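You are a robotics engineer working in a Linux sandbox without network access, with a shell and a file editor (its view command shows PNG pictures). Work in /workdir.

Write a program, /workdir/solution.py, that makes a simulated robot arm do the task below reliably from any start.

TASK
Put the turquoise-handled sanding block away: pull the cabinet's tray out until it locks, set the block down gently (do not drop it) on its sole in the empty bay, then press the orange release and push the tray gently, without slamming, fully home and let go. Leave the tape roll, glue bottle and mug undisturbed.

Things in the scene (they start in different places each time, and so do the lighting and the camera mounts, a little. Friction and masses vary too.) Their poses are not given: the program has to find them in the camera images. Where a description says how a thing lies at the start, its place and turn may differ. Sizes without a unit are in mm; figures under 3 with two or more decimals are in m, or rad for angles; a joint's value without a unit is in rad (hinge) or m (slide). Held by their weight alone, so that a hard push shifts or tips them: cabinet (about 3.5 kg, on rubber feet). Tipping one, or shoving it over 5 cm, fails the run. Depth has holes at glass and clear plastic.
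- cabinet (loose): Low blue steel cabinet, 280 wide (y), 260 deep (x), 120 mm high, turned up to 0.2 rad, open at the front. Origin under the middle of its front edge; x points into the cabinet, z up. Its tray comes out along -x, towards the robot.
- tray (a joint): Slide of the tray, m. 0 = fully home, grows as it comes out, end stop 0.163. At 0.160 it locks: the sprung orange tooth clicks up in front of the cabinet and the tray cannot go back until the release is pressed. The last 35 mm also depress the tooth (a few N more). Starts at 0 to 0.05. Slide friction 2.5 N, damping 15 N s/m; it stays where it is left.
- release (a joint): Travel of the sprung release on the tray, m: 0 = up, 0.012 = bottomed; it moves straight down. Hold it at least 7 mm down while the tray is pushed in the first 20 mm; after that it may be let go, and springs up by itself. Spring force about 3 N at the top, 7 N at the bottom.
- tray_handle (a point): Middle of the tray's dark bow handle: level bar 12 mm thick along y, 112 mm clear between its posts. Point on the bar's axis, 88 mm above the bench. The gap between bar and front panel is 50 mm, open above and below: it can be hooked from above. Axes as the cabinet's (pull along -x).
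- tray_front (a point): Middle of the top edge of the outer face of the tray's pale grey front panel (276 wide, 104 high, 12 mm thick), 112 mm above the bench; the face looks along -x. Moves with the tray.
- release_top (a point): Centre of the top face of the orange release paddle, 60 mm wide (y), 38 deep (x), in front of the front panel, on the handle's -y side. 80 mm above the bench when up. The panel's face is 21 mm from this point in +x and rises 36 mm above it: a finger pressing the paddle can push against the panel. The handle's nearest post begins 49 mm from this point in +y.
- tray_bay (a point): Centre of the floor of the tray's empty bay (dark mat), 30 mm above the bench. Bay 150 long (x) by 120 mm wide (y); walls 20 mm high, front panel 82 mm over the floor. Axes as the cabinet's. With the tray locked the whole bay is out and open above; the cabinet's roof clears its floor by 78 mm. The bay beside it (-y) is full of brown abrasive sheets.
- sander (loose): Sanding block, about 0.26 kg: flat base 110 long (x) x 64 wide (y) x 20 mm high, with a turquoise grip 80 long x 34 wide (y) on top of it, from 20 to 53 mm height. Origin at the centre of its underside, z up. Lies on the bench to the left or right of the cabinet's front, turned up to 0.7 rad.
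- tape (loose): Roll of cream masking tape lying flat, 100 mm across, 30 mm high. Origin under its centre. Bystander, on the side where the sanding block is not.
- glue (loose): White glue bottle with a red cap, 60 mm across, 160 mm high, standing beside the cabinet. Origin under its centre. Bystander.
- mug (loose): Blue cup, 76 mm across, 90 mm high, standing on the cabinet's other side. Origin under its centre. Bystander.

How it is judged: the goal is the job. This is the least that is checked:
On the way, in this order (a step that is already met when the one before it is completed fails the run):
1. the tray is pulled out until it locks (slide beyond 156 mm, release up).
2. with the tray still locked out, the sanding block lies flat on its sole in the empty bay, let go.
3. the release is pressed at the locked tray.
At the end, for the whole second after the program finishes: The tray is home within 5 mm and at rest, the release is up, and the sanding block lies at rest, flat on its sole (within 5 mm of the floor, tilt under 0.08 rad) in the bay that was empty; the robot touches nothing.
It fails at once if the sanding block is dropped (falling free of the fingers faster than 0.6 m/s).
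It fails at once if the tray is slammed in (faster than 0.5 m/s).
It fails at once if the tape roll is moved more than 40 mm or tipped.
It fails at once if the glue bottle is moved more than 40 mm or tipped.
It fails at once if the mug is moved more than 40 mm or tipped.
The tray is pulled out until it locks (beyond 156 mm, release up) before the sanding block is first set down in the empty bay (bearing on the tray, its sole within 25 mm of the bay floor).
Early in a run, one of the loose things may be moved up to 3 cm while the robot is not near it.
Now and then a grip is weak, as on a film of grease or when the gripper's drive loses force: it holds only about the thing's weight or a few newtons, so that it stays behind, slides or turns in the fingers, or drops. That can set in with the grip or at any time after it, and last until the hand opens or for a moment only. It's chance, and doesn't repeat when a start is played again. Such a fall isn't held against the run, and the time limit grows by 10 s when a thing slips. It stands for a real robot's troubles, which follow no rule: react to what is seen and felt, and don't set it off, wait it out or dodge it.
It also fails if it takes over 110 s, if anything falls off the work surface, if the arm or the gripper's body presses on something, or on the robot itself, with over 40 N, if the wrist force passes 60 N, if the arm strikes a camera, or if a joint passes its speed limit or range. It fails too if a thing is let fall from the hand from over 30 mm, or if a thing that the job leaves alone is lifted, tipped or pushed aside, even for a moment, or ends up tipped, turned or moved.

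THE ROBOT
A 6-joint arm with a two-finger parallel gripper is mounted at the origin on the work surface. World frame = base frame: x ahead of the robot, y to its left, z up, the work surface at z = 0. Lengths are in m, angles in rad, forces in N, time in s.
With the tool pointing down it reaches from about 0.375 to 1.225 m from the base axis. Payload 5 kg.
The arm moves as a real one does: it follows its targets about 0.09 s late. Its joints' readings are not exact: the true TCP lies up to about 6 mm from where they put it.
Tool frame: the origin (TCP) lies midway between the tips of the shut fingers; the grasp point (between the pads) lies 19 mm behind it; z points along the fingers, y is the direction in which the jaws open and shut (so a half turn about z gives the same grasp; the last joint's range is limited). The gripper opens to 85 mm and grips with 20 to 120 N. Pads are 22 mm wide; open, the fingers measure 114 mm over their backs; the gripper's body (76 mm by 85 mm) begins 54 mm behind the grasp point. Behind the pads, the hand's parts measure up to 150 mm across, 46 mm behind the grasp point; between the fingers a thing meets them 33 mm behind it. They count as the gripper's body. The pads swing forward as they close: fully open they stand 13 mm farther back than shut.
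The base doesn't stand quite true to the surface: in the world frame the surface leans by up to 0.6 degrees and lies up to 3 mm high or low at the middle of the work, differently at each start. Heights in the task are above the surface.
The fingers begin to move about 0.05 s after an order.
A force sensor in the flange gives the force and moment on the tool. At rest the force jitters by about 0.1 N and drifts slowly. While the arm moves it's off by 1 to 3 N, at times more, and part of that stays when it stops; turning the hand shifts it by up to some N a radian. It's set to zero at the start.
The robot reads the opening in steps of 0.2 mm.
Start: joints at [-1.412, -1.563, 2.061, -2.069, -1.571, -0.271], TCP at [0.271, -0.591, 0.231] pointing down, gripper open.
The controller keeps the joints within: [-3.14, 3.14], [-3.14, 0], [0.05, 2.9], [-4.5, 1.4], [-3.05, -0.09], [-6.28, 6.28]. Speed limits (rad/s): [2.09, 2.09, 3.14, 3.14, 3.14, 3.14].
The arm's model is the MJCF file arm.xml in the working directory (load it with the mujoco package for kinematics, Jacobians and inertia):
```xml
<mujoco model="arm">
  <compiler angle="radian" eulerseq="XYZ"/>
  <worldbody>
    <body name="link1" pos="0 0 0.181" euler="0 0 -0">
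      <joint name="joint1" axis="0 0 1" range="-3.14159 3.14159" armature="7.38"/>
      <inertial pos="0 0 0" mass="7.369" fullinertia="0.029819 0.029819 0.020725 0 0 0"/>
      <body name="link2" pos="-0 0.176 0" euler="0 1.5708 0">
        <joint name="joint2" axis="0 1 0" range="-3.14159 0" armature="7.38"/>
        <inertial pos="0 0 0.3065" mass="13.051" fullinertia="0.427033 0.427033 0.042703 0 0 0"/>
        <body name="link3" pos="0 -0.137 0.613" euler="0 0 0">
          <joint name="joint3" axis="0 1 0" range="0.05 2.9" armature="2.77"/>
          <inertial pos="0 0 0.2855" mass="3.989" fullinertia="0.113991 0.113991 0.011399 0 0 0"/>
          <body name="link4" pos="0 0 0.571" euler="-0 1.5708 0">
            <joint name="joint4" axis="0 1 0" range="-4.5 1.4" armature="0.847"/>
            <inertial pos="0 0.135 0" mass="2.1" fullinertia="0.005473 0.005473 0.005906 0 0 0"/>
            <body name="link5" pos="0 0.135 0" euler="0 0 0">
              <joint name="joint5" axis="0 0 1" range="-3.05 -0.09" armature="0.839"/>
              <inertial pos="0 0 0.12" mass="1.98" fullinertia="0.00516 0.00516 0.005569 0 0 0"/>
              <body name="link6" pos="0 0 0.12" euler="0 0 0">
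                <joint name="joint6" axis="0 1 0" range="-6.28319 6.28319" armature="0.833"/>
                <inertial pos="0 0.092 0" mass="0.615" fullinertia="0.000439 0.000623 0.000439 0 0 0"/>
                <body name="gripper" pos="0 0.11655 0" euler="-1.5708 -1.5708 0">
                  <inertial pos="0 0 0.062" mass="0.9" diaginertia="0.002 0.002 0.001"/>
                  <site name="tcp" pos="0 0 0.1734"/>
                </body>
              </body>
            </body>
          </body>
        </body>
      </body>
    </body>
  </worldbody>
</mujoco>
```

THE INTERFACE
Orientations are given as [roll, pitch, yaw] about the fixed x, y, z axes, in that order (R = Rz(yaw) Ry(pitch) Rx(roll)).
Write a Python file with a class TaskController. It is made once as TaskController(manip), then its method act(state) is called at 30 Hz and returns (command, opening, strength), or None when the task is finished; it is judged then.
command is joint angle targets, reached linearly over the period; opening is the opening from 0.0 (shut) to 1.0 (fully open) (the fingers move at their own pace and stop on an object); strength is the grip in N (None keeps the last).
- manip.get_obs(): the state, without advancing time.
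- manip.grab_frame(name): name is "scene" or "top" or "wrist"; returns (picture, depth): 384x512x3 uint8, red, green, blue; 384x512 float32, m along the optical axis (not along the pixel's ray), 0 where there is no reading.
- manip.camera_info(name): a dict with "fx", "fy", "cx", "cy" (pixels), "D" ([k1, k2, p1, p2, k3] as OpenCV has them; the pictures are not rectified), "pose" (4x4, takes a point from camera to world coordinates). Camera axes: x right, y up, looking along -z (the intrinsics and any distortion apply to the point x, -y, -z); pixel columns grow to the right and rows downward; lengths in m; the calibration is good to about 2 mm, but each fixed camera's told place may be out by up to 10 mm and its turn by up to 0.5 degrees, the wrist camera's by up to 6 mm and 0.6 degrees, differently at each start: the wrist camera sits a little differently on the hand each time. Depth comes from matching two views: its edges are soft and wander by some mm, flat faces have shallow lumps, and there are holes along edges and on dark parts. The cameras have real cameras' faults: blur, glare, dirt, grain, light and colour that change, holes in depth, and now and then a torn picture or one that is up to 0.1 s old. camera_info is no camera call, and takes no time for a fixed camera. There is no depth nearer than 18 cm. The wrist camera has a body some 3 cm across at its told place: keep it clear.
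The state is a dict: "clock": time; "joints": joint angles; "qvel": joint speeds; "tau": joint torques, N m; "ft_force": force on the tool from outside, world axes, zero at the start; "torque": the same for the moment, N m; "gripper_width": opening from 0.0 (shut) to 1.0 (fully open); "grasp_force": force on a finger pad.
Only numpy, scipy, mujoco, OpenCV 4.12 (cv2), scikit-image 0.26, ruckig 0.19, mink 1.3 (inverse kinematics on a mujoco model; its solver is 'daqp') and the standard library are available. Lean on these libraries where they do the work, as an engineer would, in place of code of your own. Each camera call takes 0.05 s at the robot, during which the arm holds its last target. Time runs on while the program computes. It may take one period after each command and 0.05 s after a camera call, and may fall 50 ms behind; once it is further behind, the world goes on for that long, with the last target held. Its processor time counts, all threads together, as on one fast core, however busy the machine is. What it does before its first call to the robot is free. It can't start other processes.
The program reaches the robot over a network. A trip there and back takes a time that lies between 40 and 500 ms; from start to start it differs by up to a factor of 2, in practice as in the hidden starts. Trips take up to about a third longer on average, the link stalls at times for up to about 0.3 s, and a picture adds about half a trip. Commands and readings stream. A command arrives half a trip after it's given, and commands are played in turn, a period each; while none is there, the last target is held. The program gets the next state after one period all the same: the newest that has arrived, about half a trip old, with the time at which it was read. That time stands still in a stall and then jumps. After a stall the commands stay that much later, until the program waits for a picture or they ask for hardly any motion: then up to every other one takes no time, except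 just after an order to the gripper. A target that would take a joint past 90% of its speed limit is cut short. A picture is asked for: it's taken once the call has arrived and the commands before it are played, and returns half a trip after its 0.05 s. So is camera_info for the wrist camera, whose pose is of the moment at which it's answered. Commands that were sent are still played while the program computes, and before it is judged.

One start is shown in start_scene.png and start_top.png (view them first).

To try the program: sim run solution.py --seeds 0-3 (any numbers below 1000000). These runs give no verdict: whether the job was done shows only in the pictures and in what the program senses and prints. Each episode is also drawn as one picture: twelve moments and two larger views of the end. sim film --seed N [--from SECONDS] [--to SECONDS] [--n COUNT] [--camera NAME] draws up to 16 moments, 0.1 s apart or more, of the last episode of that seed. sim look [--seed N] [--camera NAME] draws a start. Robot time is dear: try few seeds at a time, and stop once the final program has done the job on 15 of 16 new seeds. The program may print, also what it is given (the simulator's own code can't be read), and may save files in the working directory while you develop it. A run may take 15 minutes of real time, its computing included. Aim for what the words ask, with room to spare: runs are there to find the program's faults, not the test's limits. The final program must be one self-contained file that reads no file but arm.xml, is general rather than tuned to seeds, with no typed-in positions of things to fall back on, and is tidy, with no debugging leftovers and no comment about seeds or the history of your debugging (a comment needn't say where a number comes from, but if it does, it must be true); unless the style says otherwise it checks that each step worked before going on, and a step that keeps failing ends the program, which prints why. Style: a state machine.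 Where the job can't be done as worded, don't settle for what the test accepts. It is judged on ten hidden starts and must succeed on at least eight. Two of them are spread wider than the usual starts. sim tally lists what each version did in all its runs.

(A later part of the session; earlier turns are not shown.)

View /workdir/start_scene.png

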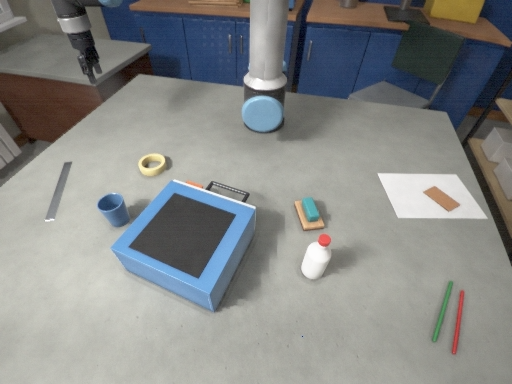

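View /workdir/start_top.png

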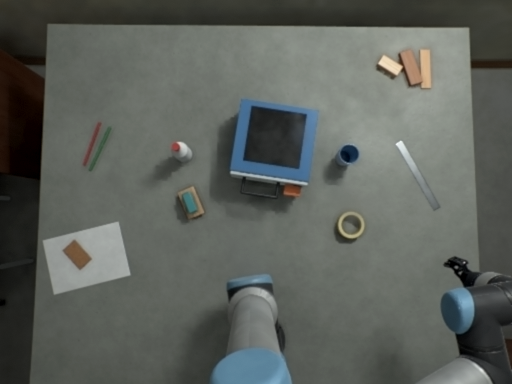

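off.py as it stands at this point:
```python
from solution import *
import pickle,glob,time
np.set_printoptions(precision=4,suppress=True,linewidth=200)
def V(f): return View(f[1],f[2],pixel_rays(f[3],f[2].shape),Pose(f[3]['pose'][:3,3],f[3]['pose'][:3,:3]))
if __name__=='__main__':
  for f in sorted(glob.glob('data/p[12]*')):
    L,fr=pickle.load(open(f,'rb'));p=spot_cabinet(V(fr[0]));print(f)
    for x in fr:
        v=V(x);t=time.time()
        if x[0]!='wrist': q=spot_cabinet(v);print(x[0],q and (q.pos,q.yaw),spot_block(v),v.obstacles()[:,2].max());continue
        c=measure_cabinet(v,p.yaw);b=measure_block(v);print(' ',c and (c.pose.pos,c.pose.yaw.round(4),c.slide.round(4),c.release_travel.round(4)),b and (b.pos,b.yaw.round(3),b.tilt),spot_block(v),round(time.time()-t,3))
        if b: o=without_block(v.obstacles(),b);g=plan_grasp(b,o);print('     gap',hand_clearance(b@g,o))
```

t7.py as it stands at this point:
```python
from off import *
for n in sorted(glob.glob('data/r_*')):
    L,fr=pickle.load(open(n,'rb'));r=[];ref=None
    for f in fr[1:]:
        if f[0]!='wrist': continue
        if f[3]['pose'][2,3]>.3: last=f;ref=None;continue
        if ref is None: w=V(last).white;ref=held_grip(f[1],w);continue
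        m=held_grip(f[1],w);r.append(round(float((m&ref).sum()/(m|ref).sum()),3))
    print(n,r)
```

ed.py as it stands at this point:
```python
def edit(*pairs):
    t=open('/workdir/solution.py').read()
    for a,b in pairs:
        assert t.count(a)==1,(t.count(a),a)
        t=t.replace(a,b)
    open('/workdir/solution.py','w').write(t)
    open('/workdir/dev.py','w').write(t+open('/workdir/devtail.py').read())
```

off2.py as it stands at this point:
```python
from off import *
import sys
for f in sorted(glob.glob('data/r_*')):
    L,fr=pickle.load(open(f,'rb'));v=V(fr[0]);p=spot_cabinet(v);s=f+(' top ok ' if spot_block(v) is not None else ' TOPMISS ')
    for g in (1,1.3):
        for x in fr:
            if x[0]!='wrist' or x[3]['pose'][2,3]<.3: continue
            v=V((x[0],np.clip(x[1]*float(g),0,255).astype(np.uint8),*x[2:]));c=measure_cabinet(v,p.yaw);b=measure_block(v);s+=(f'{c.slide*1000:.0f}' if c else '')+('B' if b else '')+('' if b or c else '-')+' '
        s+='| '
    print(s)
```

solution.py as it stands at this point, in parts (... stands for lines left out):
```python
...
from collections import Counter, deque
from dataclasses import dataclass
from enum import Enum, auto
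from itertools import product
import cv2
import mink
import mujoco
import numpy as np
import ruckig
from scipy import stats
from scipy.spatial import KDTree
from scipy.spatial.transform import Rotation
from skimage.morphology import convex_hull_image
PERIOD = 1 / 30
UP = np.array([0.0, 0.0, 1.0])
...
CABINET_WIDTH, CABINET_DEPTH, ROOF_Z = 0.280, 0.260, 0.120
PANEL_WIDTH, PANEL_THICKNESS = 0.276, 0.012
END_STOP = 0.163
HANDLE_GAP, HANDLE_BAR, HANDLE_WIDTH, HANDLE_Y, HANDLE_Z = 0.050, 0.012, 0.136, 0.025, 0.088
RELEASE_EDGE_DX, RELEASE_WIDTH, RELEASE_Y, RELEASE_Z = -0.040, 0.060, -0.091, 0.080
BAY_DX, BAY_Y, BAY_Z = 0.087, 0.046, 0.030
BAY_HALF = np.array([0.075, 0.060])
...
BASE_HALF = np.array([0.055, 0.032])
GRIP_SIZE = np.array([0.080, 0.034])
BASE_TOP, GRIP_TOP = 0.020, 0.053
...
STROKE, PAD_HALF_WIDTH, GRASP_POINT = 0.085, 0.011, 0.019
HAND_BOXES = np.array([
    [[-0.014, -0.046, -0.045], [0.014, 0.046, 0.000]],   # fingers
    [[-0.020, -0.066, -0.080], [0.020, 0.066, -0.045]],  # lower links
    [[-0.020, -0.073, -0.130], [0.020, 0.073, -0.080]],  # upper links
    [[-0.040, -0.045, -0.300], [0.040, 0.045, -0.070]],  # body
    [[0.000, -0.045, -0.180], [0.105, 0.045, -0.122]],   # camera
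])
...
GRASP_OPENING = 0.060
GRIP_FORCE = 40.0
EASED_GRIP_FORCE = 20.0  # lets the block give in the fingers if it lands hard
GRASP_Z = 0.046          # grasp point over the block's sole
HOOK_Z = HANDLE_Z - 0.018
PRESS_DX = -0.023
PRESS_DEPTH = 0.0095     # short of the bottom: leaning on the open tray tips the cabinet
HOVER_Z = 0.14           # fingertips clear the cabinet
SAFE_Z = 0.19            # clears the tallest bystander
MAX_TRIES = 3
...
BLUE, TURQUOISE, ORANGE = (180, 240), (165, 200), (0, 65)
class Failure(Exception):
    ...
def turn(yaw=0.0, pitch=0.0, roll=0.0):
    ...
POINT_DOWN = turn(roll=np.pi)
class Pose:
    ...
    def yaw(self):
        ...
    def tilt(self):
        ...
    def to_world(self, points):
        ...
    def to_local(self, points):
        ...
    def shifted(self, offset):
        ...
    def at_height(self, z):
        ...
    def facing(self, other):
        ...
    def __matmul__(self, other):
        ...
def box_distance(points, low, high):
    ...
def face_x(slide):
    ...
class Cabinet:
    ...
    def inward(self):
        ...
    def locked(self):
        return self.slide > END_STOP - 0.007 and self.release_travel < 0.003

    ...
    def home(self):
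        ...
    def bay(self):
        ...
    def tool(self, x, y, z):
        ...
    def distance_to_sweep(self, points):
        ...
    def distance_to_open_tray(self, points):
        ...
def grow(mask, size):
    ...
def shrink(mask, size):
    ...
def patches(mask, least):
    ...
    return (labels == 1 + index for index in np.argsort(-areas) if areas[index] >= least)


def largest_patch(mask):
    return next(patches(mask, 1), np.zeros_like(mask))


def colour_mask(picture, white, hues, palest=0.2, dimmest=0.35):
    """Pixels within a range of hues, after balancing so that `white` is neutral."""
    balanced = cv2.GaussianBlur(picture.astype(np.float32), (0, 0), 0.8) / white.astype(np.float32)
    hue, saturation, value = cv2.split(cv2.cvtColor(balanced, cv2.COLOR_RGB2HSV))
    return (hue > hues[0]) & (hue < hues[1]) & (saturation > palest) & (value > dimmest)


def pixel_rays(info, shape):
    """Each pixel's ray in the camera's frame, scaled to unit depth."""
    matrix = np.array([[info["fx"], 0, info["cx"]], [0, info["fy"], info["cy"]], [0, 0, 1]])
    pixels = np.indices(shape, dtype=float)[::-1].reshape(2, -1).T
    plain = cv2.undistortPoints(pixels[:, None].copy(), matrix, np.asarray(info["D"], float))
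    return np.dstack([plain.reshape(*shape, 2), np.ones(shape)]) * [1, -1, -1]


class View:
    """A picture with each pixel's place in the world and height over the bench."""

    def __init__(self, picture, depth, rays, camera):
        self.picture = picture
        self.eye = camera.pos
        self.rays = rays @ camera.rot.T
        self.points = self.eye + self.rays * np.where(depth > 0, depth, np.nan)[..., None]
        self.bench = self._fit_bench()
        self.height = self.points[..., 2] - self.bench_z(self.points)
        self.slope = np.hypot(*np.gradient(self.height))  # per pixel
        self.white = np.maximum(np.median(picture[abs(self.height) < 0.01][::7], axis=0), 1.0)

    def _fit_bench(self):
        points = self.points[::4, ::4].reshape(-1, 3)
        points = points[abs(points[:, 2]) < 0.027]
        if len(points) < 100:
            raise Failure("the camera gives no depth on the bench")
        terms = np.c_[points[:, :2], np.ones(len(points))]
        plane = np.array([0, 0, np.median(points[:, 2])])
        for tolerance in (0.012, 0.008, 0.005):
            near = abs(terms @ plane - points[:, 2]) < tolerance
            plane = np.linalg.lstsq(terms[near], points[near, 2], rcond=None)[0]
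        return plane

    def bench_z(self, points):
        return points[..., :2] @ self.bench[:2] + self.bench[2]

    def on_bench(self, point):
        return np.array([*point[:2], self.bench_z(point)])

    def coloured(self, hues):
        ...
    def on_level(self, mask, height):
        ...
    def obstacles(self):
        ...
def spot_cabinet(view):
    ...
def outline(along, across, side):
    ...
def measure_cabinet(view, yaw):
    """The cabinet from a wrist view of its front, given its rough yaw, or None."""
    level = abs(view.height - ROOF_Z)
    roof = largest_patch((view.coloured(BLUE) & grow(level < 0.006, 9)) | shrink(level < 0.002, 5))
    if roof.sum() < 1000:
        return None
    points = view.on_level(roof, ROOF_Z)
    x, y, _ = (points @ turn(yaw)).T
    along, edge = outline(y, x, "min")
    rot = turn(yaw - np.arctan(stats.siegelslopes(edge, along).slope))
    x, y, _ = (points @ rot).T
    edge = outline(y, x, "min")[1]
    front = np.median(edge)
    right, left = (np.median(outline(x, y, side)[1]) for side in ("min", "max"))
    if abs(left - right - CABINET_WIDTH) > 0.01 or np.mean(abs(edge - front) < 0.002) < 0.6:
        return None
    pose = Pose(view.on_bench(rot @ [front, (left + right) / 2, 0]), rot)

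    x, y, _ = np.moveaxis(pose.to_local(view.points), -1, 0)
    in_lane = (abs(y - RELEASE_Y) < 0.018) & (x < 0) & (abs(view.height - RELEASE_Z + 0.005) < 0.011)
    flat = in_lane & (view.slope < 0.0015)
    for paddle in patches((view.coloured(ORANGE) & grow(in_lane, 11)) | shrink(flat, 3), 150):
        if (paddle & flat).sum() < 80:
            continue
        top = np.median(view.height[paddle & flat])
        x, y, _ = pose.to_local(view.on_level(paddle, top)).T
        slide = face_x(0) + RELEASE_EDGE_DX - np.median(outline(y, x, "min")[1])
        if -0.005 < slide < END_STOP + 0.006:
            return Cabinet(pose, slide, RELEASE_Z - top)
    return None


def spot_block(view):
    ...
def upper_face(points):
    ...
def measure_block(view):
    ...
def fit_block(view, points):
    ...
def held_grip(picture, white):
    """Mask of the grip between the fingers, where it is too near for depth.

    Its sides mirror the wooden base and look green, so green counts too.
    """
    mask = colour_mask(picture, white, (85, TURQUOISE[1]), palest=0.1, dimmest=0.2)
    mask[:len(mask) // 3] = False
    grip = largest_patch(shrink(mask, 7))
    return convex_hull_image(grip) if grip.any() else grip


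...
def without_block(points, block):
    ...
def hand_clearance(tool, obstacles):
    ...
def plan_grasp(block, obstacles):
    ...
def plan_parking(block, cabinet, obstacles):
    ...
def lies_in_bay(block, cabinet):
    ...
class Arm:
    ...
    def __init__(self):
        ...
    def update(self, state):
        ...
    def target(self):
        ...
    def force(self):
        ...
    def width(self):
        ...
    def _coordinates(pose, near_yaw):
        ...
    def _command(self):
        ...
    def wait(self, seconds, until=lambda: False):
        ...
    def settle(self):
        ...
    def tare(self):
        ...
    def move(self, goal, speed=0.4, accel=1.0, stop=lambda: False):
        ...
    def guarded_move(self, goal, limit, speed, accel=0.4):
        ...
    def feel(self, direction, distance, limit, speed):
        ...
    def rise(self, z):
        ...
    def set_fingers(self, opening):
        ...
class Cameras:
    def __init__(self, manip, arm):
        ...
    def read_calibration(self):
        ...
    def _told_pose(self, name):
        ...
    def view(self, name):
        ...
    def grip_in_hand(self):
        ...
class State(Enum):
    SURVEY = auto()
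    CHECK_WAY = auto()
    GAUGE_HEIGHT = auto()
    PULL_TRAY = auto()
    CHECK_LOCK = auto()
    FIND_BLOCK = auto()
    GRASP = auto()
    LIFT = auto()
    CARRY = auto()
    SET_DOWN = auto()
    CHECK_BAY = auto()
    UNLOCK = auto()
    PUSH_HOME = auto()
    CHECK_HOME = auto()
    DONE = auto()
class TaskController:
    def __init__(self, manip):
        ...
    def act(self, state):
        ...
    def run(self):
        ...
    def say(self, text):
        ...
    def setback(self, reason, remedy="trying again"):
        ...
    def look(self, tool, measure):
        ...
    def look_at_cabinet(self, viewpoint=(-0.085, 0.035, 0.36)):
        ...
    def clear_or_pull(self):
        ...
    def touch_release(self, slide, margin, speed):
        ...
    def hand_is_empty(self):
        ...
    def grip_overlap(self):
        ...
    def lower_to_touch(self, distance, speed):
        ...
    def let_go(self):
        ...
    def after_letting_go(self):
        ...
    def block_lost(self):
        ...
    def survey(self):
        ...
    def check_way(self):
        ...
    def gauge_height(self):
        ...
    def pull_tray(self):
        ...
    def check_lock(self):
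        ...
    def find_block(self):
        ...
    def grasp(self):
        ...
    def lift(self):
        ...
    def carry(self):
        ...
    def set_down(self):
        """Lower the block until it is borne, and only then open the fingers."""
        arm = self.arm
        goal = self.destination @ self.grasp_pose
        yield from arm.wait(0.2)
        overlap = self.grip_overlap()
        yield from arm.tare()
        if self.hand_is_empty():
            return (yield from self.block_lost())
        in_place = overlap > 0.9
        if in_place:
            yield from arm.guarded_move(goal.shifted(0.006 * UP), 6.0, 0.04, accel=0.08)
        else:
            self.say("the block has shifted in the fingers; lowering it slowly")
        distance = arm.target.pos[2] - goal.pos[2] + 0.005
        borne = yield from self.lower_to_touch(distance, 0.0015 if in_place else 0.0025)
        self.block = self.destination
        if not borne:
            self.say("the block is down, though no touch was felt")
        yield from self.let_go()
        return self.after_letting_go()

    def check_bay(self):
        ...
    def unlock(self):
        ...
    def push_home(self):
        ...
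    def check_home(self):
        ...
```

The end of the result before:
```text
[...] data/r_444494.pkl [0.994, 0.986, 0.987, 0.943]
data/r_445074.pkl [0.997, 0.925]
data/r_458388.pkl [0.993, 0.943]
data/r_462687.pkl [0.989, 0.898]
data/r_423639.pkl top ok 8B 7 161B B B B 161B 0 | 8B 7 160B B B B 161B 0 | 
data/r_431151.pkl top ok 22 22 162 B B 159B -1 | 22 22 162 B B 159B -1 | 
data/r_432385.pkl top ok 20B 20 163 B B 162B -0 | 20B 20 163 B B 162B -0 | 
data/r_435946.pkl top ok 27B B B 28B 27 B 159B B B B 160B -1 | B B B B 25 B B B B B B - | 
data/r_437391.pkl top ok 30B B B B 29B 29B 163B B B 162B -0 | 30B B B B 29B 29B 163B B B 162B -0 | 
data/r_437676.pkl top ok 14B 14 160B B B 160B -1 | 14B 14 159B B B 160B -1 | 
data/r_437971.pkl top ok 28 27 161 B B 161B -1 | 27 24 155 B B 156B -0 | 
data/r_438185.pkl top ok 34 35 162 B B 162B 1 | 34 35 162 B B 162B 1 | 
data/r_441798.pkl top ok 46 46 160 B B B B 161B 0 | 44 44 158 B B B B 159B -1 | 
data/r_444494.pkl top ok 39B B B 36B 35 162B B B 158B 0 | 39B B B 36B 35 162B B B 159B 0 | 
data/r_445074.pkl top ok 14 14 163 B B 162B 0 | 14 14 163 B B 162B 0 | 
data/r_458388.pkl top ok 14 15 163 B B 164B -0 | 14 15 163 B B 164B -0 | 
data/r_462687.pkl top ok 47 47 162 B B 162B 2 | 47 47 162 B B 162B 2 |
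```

```bash
cd /workdir; cat > t7.py <<'E'
from off import *
P=[]
for n in sorted(glob.glob('data/r_*')):
    L,fr=pickle.load(open(n,'rb'));ref=None
    for f in fr[1:]:
        if f[0]!='wrist': continue
        if f[3]['pose'][2,3]>.3: last=f;ref=None;continue
        if ref is None: w=V(last).white;ref=f[1];k=0;continue
        P.append((k,w,ref,f[1]));k+=1
for lo,s,er in((165,.2,1),(140,.2,1),(140,.12,1),(110,.12,1),(110,.12,5),(165,.1,1),(175,.1,1),(172,.15,1)):
    def g(im,w):
        m=colour_mask(im,w,(lo,200),s,.2);m[:128]=0;return convex_hull_image(largest_patch(shrink(m,er)))
    r=[[],[]]
    for k,w,a,b in P: a=g(a,w);b=g(b,w);r[k].append((a&b).sum()/(a|b).sum())
    print(lo,s,er,np.sort(r[0])[:5],np.sort(r[1])[:6])
L,fr=pickle.load(open(f'data/r_435946.pkl','rb'));f=[f for f in fr if 38<f[3]['t']<41][0];view=V(f);yaw=spot_cabinet(V(fr[0])).yaw
level = abs(view.height - ROOF_Z)
roof = largest_patch((view.coloured(BLUE) & grow(level < 0.006, 9)) | shrink(level < 0.002, 5));x,y,_=(view.on_level(roof,ROOF_Z)@turn(yaw)).T
print(outline(y,x,'min')[1],outline(x,y,'min')[1],outline(x,y,'max')[1])
E
python3 t7.py
```

```text
165 0.2 1 [0.833  0.9017 0.9818 0.988  0.9894] [0.9091 0.9186 0.9238 0.925  0.9254 0.9359]
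140 0.2 1 [0.833  0.9017 0.9818 0.988  0.9909] [0.9091 0.9186 0.9238 0.925  0.9254 0.9358]
140 0.12 1 [0.8476 0.8775 0.9616 0.9842 0.9875] [0.9061 0.9159 0.9255 0.9341 0.9367 0.9442]
110 0.12 1 [0.8476 0.8775 0.9616 0.9842 0.9875] [0.9061 0.9159 0.9253 0.9341 0.9367 0.9427]
110 0.12 5 [0.8345 0.8895 0.9636 0.9866 0.987 ] [0.882  0.8993 0.9243 0.9249 0.9338 0.9376]
165 0.1 1 [0.8465 0.8504 0.8953 0.9645 0.9853] [0.901  0.917  0.9193 0.9219 0.933  0.9368]
175 0.1 1 [0.8396 0.8943 0.9484 0.9656 0.9764] [0.9092 0.9123 0.9168 0.9304 0.9333 0.9336]
172 0.15 1 [0.8393 0.8834 0.9774 0.9832 0.987 ] [0.9219 0.9241 0.9278 0.9281 0.9294 0.9302]
[0.6756 0.662  0.6489 0.648  0.648  0.6471 0.6471 0.6471 0.6471 0.6471 0.6471 0.6453 0.6453 0.6453 0.6444 0.6444 0.6444 0.6461 0.6461 0.6453 0.6452 0.6452 0.6452 0.6452 0.6461 0.6452 0.6452 0.6461
 0.6461 0.6452 0.6452 0.6452 0.6451 0.6451 0.6451 0.6451 0.6451 0.6451 0.6451 0.6451 0.6451 0.6451 0.6451 0.6451 0.6451 0.6451 0.6459 0.6459 0.645  0.645  0.6459 0.6459 0.6459 0.6459 0.6459 0.6459
 0.645  0.645  0.6449 0.6458 0.6458 0.6458 0.6458 0.6467 0.6467 0.6467] [-0.028  -0.0341 -0.0338 -0.0327 -0.0352 -0.0373 -0.0372 -0.0431 -0.0428 -0.0366 -0.036 ] [0.2208 0.2216 0.2221 0.2219 0.2216 0.2221 0.222  0.2216 0.2213 0.2219 0.2216]
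```

```bash
cd /workdir; python3 - <<'E'
from ed import edit
t=open('solution.py').read()
def between(a,b): i=t.index(a);return t[i:t.index(b,i)]
edit(
(between("    def _fit_bench","    def bench_z"),""),
("        self.bench = self._fit_bench()\n",'''        low = self.points[abs(self.points[..., 2]) < 0.027]
        if len(low) < 1000:
            raise Failure("the camera gives no depth on the bench")
        self.bench = fit_level(low[::15], (0.012, 0.008, 0.005))
'''),
("class View:",'''def fit_level(points, tolerances):
    """(a, b, c) of the nearly level plane z = a x + b y + c on which most of the points lie."""
    terms = np.c_[points[:, :2], np.ones(len(points))]
    plane = np.array([0, 0, np.median(points[:, 2])])
    for tolerance in tolerances:
        near = abs(terms @ plane - points[:, 2]) < tolerance
        plane = np.linalg.lstsq(terms[near], points[near, 2], rcond=None)[0]
    return plane


class View:'''),
(between("    level = abs(view.height - ROOF_Z)","    points = view.on_level(roof"),'''    high = abs(view.height - ROOF_Z) < 0.008
    if high.sum() < 1000:
        return None
    a, b, c = fit_level(view.points[high][::5], (0.003, 0.002, 0.0015))
    flush = abs(view.points @ [a, b, -1] + c) < 0.002
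    roof = largest_patch((view.coloured(BLUE) & grow(high, 9)) | shrink(grow(flush, 3), 5))
    if roof.sum() < 1000:
        return None
'''),
(between('''    """Mask of the grip between''',"    return convex_hull"),'''    """Mask of the grip between the fingers, where it is too near for depth."""
    mask = colour_mask(picture, white, TURQUOISE, dimmest=0.2)
    mask[:len(mask) // 3] = False
    grip = largest_patch(mask)
'''),
("hues, palest=0.2, dimmest","hues, dimmest"),("saturation > palest","saturation > 0.2"),("overlap > 0.9\n","overlap > 0.88\n"),
)
E
python3 off2.py
```

```text
data/r_423639.pkl top ok 8B 7 161B B B B 161B 0 | 8B 7 160B B B B 161B 0 | 
data/r_431151.pkl top ok 22 22 161 B B 159B -1 | 22 22 161 B B 159B -1 | 
data/r_432385.pkl top ok 20B 20 163 B B 162B -0 | 20B 20 163 B B 162B -0 | 
data/r_435946.pkl top ok 27B B B 28B 26 159B 159B B B 159B 160B -1 | 25B B B 26B 25 157B 158B B B 158B 159B -5 | 
data/r_437391.pkl top ok 30B B B B 29B 29B 163B B B 162B -0 | 30B B B B 29B 29B 163B B B 162B -0 | 
data/r_437676.pkl top ok 14B 14 159B B B 160B -1 | 14B 14 158B B B 160B -1 | 
data/r_437971.pkl top ok 28 27 161 B B 161B -1 | 27 24 155 B B 155B -0 | 
data/r_438185.pkl top ok 34 35 162 B B 162B 1 | 34 35 162 B B 162B 1 | 
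data/r_441798.pkl top ok 46 46 160 B B B B 161B 0 | 44 44 158 B B B B 159B -1 | 
data/r_444494.pkl top ok 39B B B 36B 35 161B B B 158B 0 | 39B B B 36B 35 161B B B 158B 0 | 
data/r_445074.pkl top ok 14 14 163 B B 162B 0 | 14 14 163 B B 162B 0 | 
data/r_458388.pkl top ok 14 15 163 B B 163B -0 | 14 15 163 B B 163B -0 | 
data/r_462687.pkl top ok 47 47 162 B B 162B 2 | 47 47 162 B B 162B 2 |
```

```bash
cd /workdir; python3 - <<'E'
from ed import edit
edit(("        return self.slide > END_STOP - 0.007 and",'        """So near the end, the cabinet holds the release down until the tooth has clicked up."""\n        return self.slide > END_STOP - 0.012 and'),
("-0.005 < slide < END_STOP + 0.006","-0.008 < slide < END_STOP + 0.008"))
E
cp dev.py devmis.py; cat >> devmis.py <<'E'
_T2=TaskController
class TaskController(_T2):
    n=0
    def carry(s):
        s.n+=1
        if s.n==1:
            left=s.cabinet.pose.to_local(s.block.pos)[1]>0
            s.destination=s.destination@(Pose(np.array([0,-.042,.02]),turn(.1)) if left else Pose(np.array([0,-.085,.02]),turn(.45)))
        return (yield from super().carry())
E
sim run devmis.py --seeds 46,203
```

```text
seed 46: ran (94.5 s)
  peaks (forces smoothed over 0.04 s; joint_speed as a share of its limit): {'wrist_N': 22.83, 'joint_speed': 0.44}
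  printed:
       cab (array([ 0.6133, -0.0722, -0.0004]), 0.0617, 0.0456, -0.0001)
       blk None
       cab (array([ 0.6124, -0.0724, -0.0003]), 0.0613, 0.0459, -0.0003)
       feel 7.6-10.0 (0.0162, array([-0.0809, -0.091 ,  0.0778]))
       feel 16.6-21.8 (0.0152, array([-0.2182,  0.025 ,  0.07  ]))
       cab (array([ 0.6126, -0.0715, -0.0029]), 0.0526, 0.1605, 0.0003)
       blk (array([ 0.4734,  0.237 , -0.0031]), -1.877, 0.0, 'bay', array([-0.0372,  0.2694, -0.0306]))
    [ 24.3 s] the tray is locked out
       blk (array([ 0.4686,  0.2402, -0.0055]), -1.88, 0.0, 'bay', array([-0.0372,  0.2728, -0.033 ]))
       grasp [ 0.    -0.     0.027] [1. 0. 0.] inf
       blk (array([ 0.465 ,  0.24  , -0.0055]), 1.272, 0.0, 'bay', array([-0.0409,  0.2728, -0.033 ]))
       overlap 0.807 17402 0.0338 4.6
       feel 33.2-33.4 (-0.0001, array([-0.1264,  0.3188,  0.0341]))
    [ 35.3 s] the block slipped as it was lifted; trying again
       blk (array([ 0.4645,  0.2406, -0.0055]), 1.276, 0.0, 'bay', array([-0.0413,  0.2734, -0.033 ]))
       overlap 0.995 17273 0.0331 39.9
       overlap 0.985 17273 0.0331 39.9
       feel 46.8-51.3 (0.0064, array([-0.0855,  0.004 ,  0.0766]))
       cab (array([ 0.6074, -0.0718, -0.0029]), 0.0524, 0.1596, -0.0002)
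       blk (array([ 0.5229, -0.0727,  0.0398]), 0.142, 0.375, 'bay', array([ 0.0001, -0.0424,  0.0123]))
    [ 54.3 s] the block does not lie flat in the bay; trying again
       blk (array([ 0.5236, -0.0719,  0.0398]), -2.971, 0.365, 'bay', array([ 0.0009, -0.0416,  0.0123]))
       grasp [ 0.    -0.     0.027] [1. 0. 0.] 0.0202
       blk (array([ 0.5217, -0.0736,  0.04  ]), 0.136, 0.379, 'bay', array([-0.0011, -0.0432,  0.0125]))
       overlap 0.995 17036 0.0331 42.4
       overlap 0.971 17036 0.0331 42.3
       feel 67.2-71.5 (0.0061, array([-0.0846,  0.046 ,  0.0569]))
       cab (array([ 0.6069, -0.0719, -0.0029]), 0.0521, 0.1584, 0.0001)
       blk (array([ 0.521 , -0.029 ,  0.0267]), -3.073, 0.0, 'bay', array([-0.0001,  0.0013, -0.0008]))
    [ 74.6 s] the block lies in the bay
       feel 78.7-80.2 (0.0069, array([-0.198 , -0.091 ,  0.0801]))
       feel 87.2-90.3 (0.005, array([-0.022 , -0.091 ,  0.0901]))
       cab (array([ 0.6081, -0.072 , -0.0029]), 0.0518, -0.0019, -0.0002)
    [ 92.8 s] done: the block is in its bay and the tray is home
       /workdir/data/r_441798.pkl
seed 203: ran (82.64 s)
  peaks (forces smoothed over 0.04 s; joint_speed as a share of its limit): {'wrist_N': 21.56, 'joint_speed': 0.47}
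  printed:
       cab (array([ 0.6546, -0.0272, -0.0086]), -0.1056, 0.0143, -0.0011)
       blk None
       cab (array([ 0.655 , -0.0272, -0.0072]), -0.1058, 0.0152, -0.0009)
       feel 7.6-8.8 (0.0071, array([-0.0502, -0.091 ,  0.0869]))
       feel 16.0-19.8 (0.0093, array([-0.2122,  0.025 ,  0.07  ]))
       cab (array([ 0.6547, -0.028 , -0.0019]), -0.1061, 0.1622, -0.0008)
       blk None
    [ 22.3 s] the tray is locked out
       blk (array([ 0.3495, -0.3428, -0.0011]), 2.089, 0.0, 'bay', array([-0.1849, -0.3914, -0.0308]))
       grasp [ 0.    -0.     0.027] [1. 0. 0.] inf
       blk (array([ 0.3482, -0.3428,  0.0008]), -1.086, 0.0, 'bay', array([-0.1862, -0.3915, -0.0288]))
       overlap 0.998 16870 0.0331 40.0
       overlap 0.897 16870 0.0331 40.0
       feel 37.0-40.9 (0.0056, array([-0.0872, -0.039 ,  0.0774]))
       cab (array([ 0.6566, -0.028 , -0.0019]), -0.1063, 0.1617, -0.0011)
       blk (array([ 0.566 , -0.0606,  0.0483]), 0.334, 0.0, 'bay', array([ 0.0001, -0.088 ,  0.0187]))
    [ 43.9 s] the block does not lie flat in the bay; trying again
       blk (array([ 0.5657, -0.0604,  0.0482]), 0.338, 0.0, 'bay', array([-0.0003, -0.0879,  0.0186]))
       grasp [ 0.    -0.     0.027] [1. 0. 0.] 0.0267
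       blk (array([ 0.5657, -0.0601,  0.0495]), -2.792, 0.0, 'bay', array([-0.0003, -0.0876,  0.0199]))
       overlap 0.989 15497 0.0331 39.9
       overlap 0.962 15497 0.0331 39.9
       feel 56.9-60.1 (0.0044, array([-0.0867,  0.046 ,  0.0586]))
       cab (array([ 0.6565, -0.0281, -0.0018]), -0.1066, 0.1618, -0.0009)
       blk (array([0.5762, 0.027 , 0.0285]), -0.097, 0.0, 'bay', array([ 0.0011,  0.0003, -0.0011]))
    [ 63.3 s] the block lies in the bay
       feel 67.0-68.5 (0.0074, array([-0.198 , -0.091 ,  0.0796]))
       feel 75.5-78.4 (0.0047, array([-0.0223, -0.091 ,  0.0896]))
       cab (array([ 0.6574, -0.0282, -0.0019]), -0.1068, -0.0004, -0.0008)
    [ 80.9 s] done: the block is in its bay and the tray is home
       /workdir/data/r_458388.pkl
seed 46 drawn, picture: /workdir/pics/film_25_46.png
seed 203 drawn, picture: /workdir/pics/film_25_203.png
2 run
```

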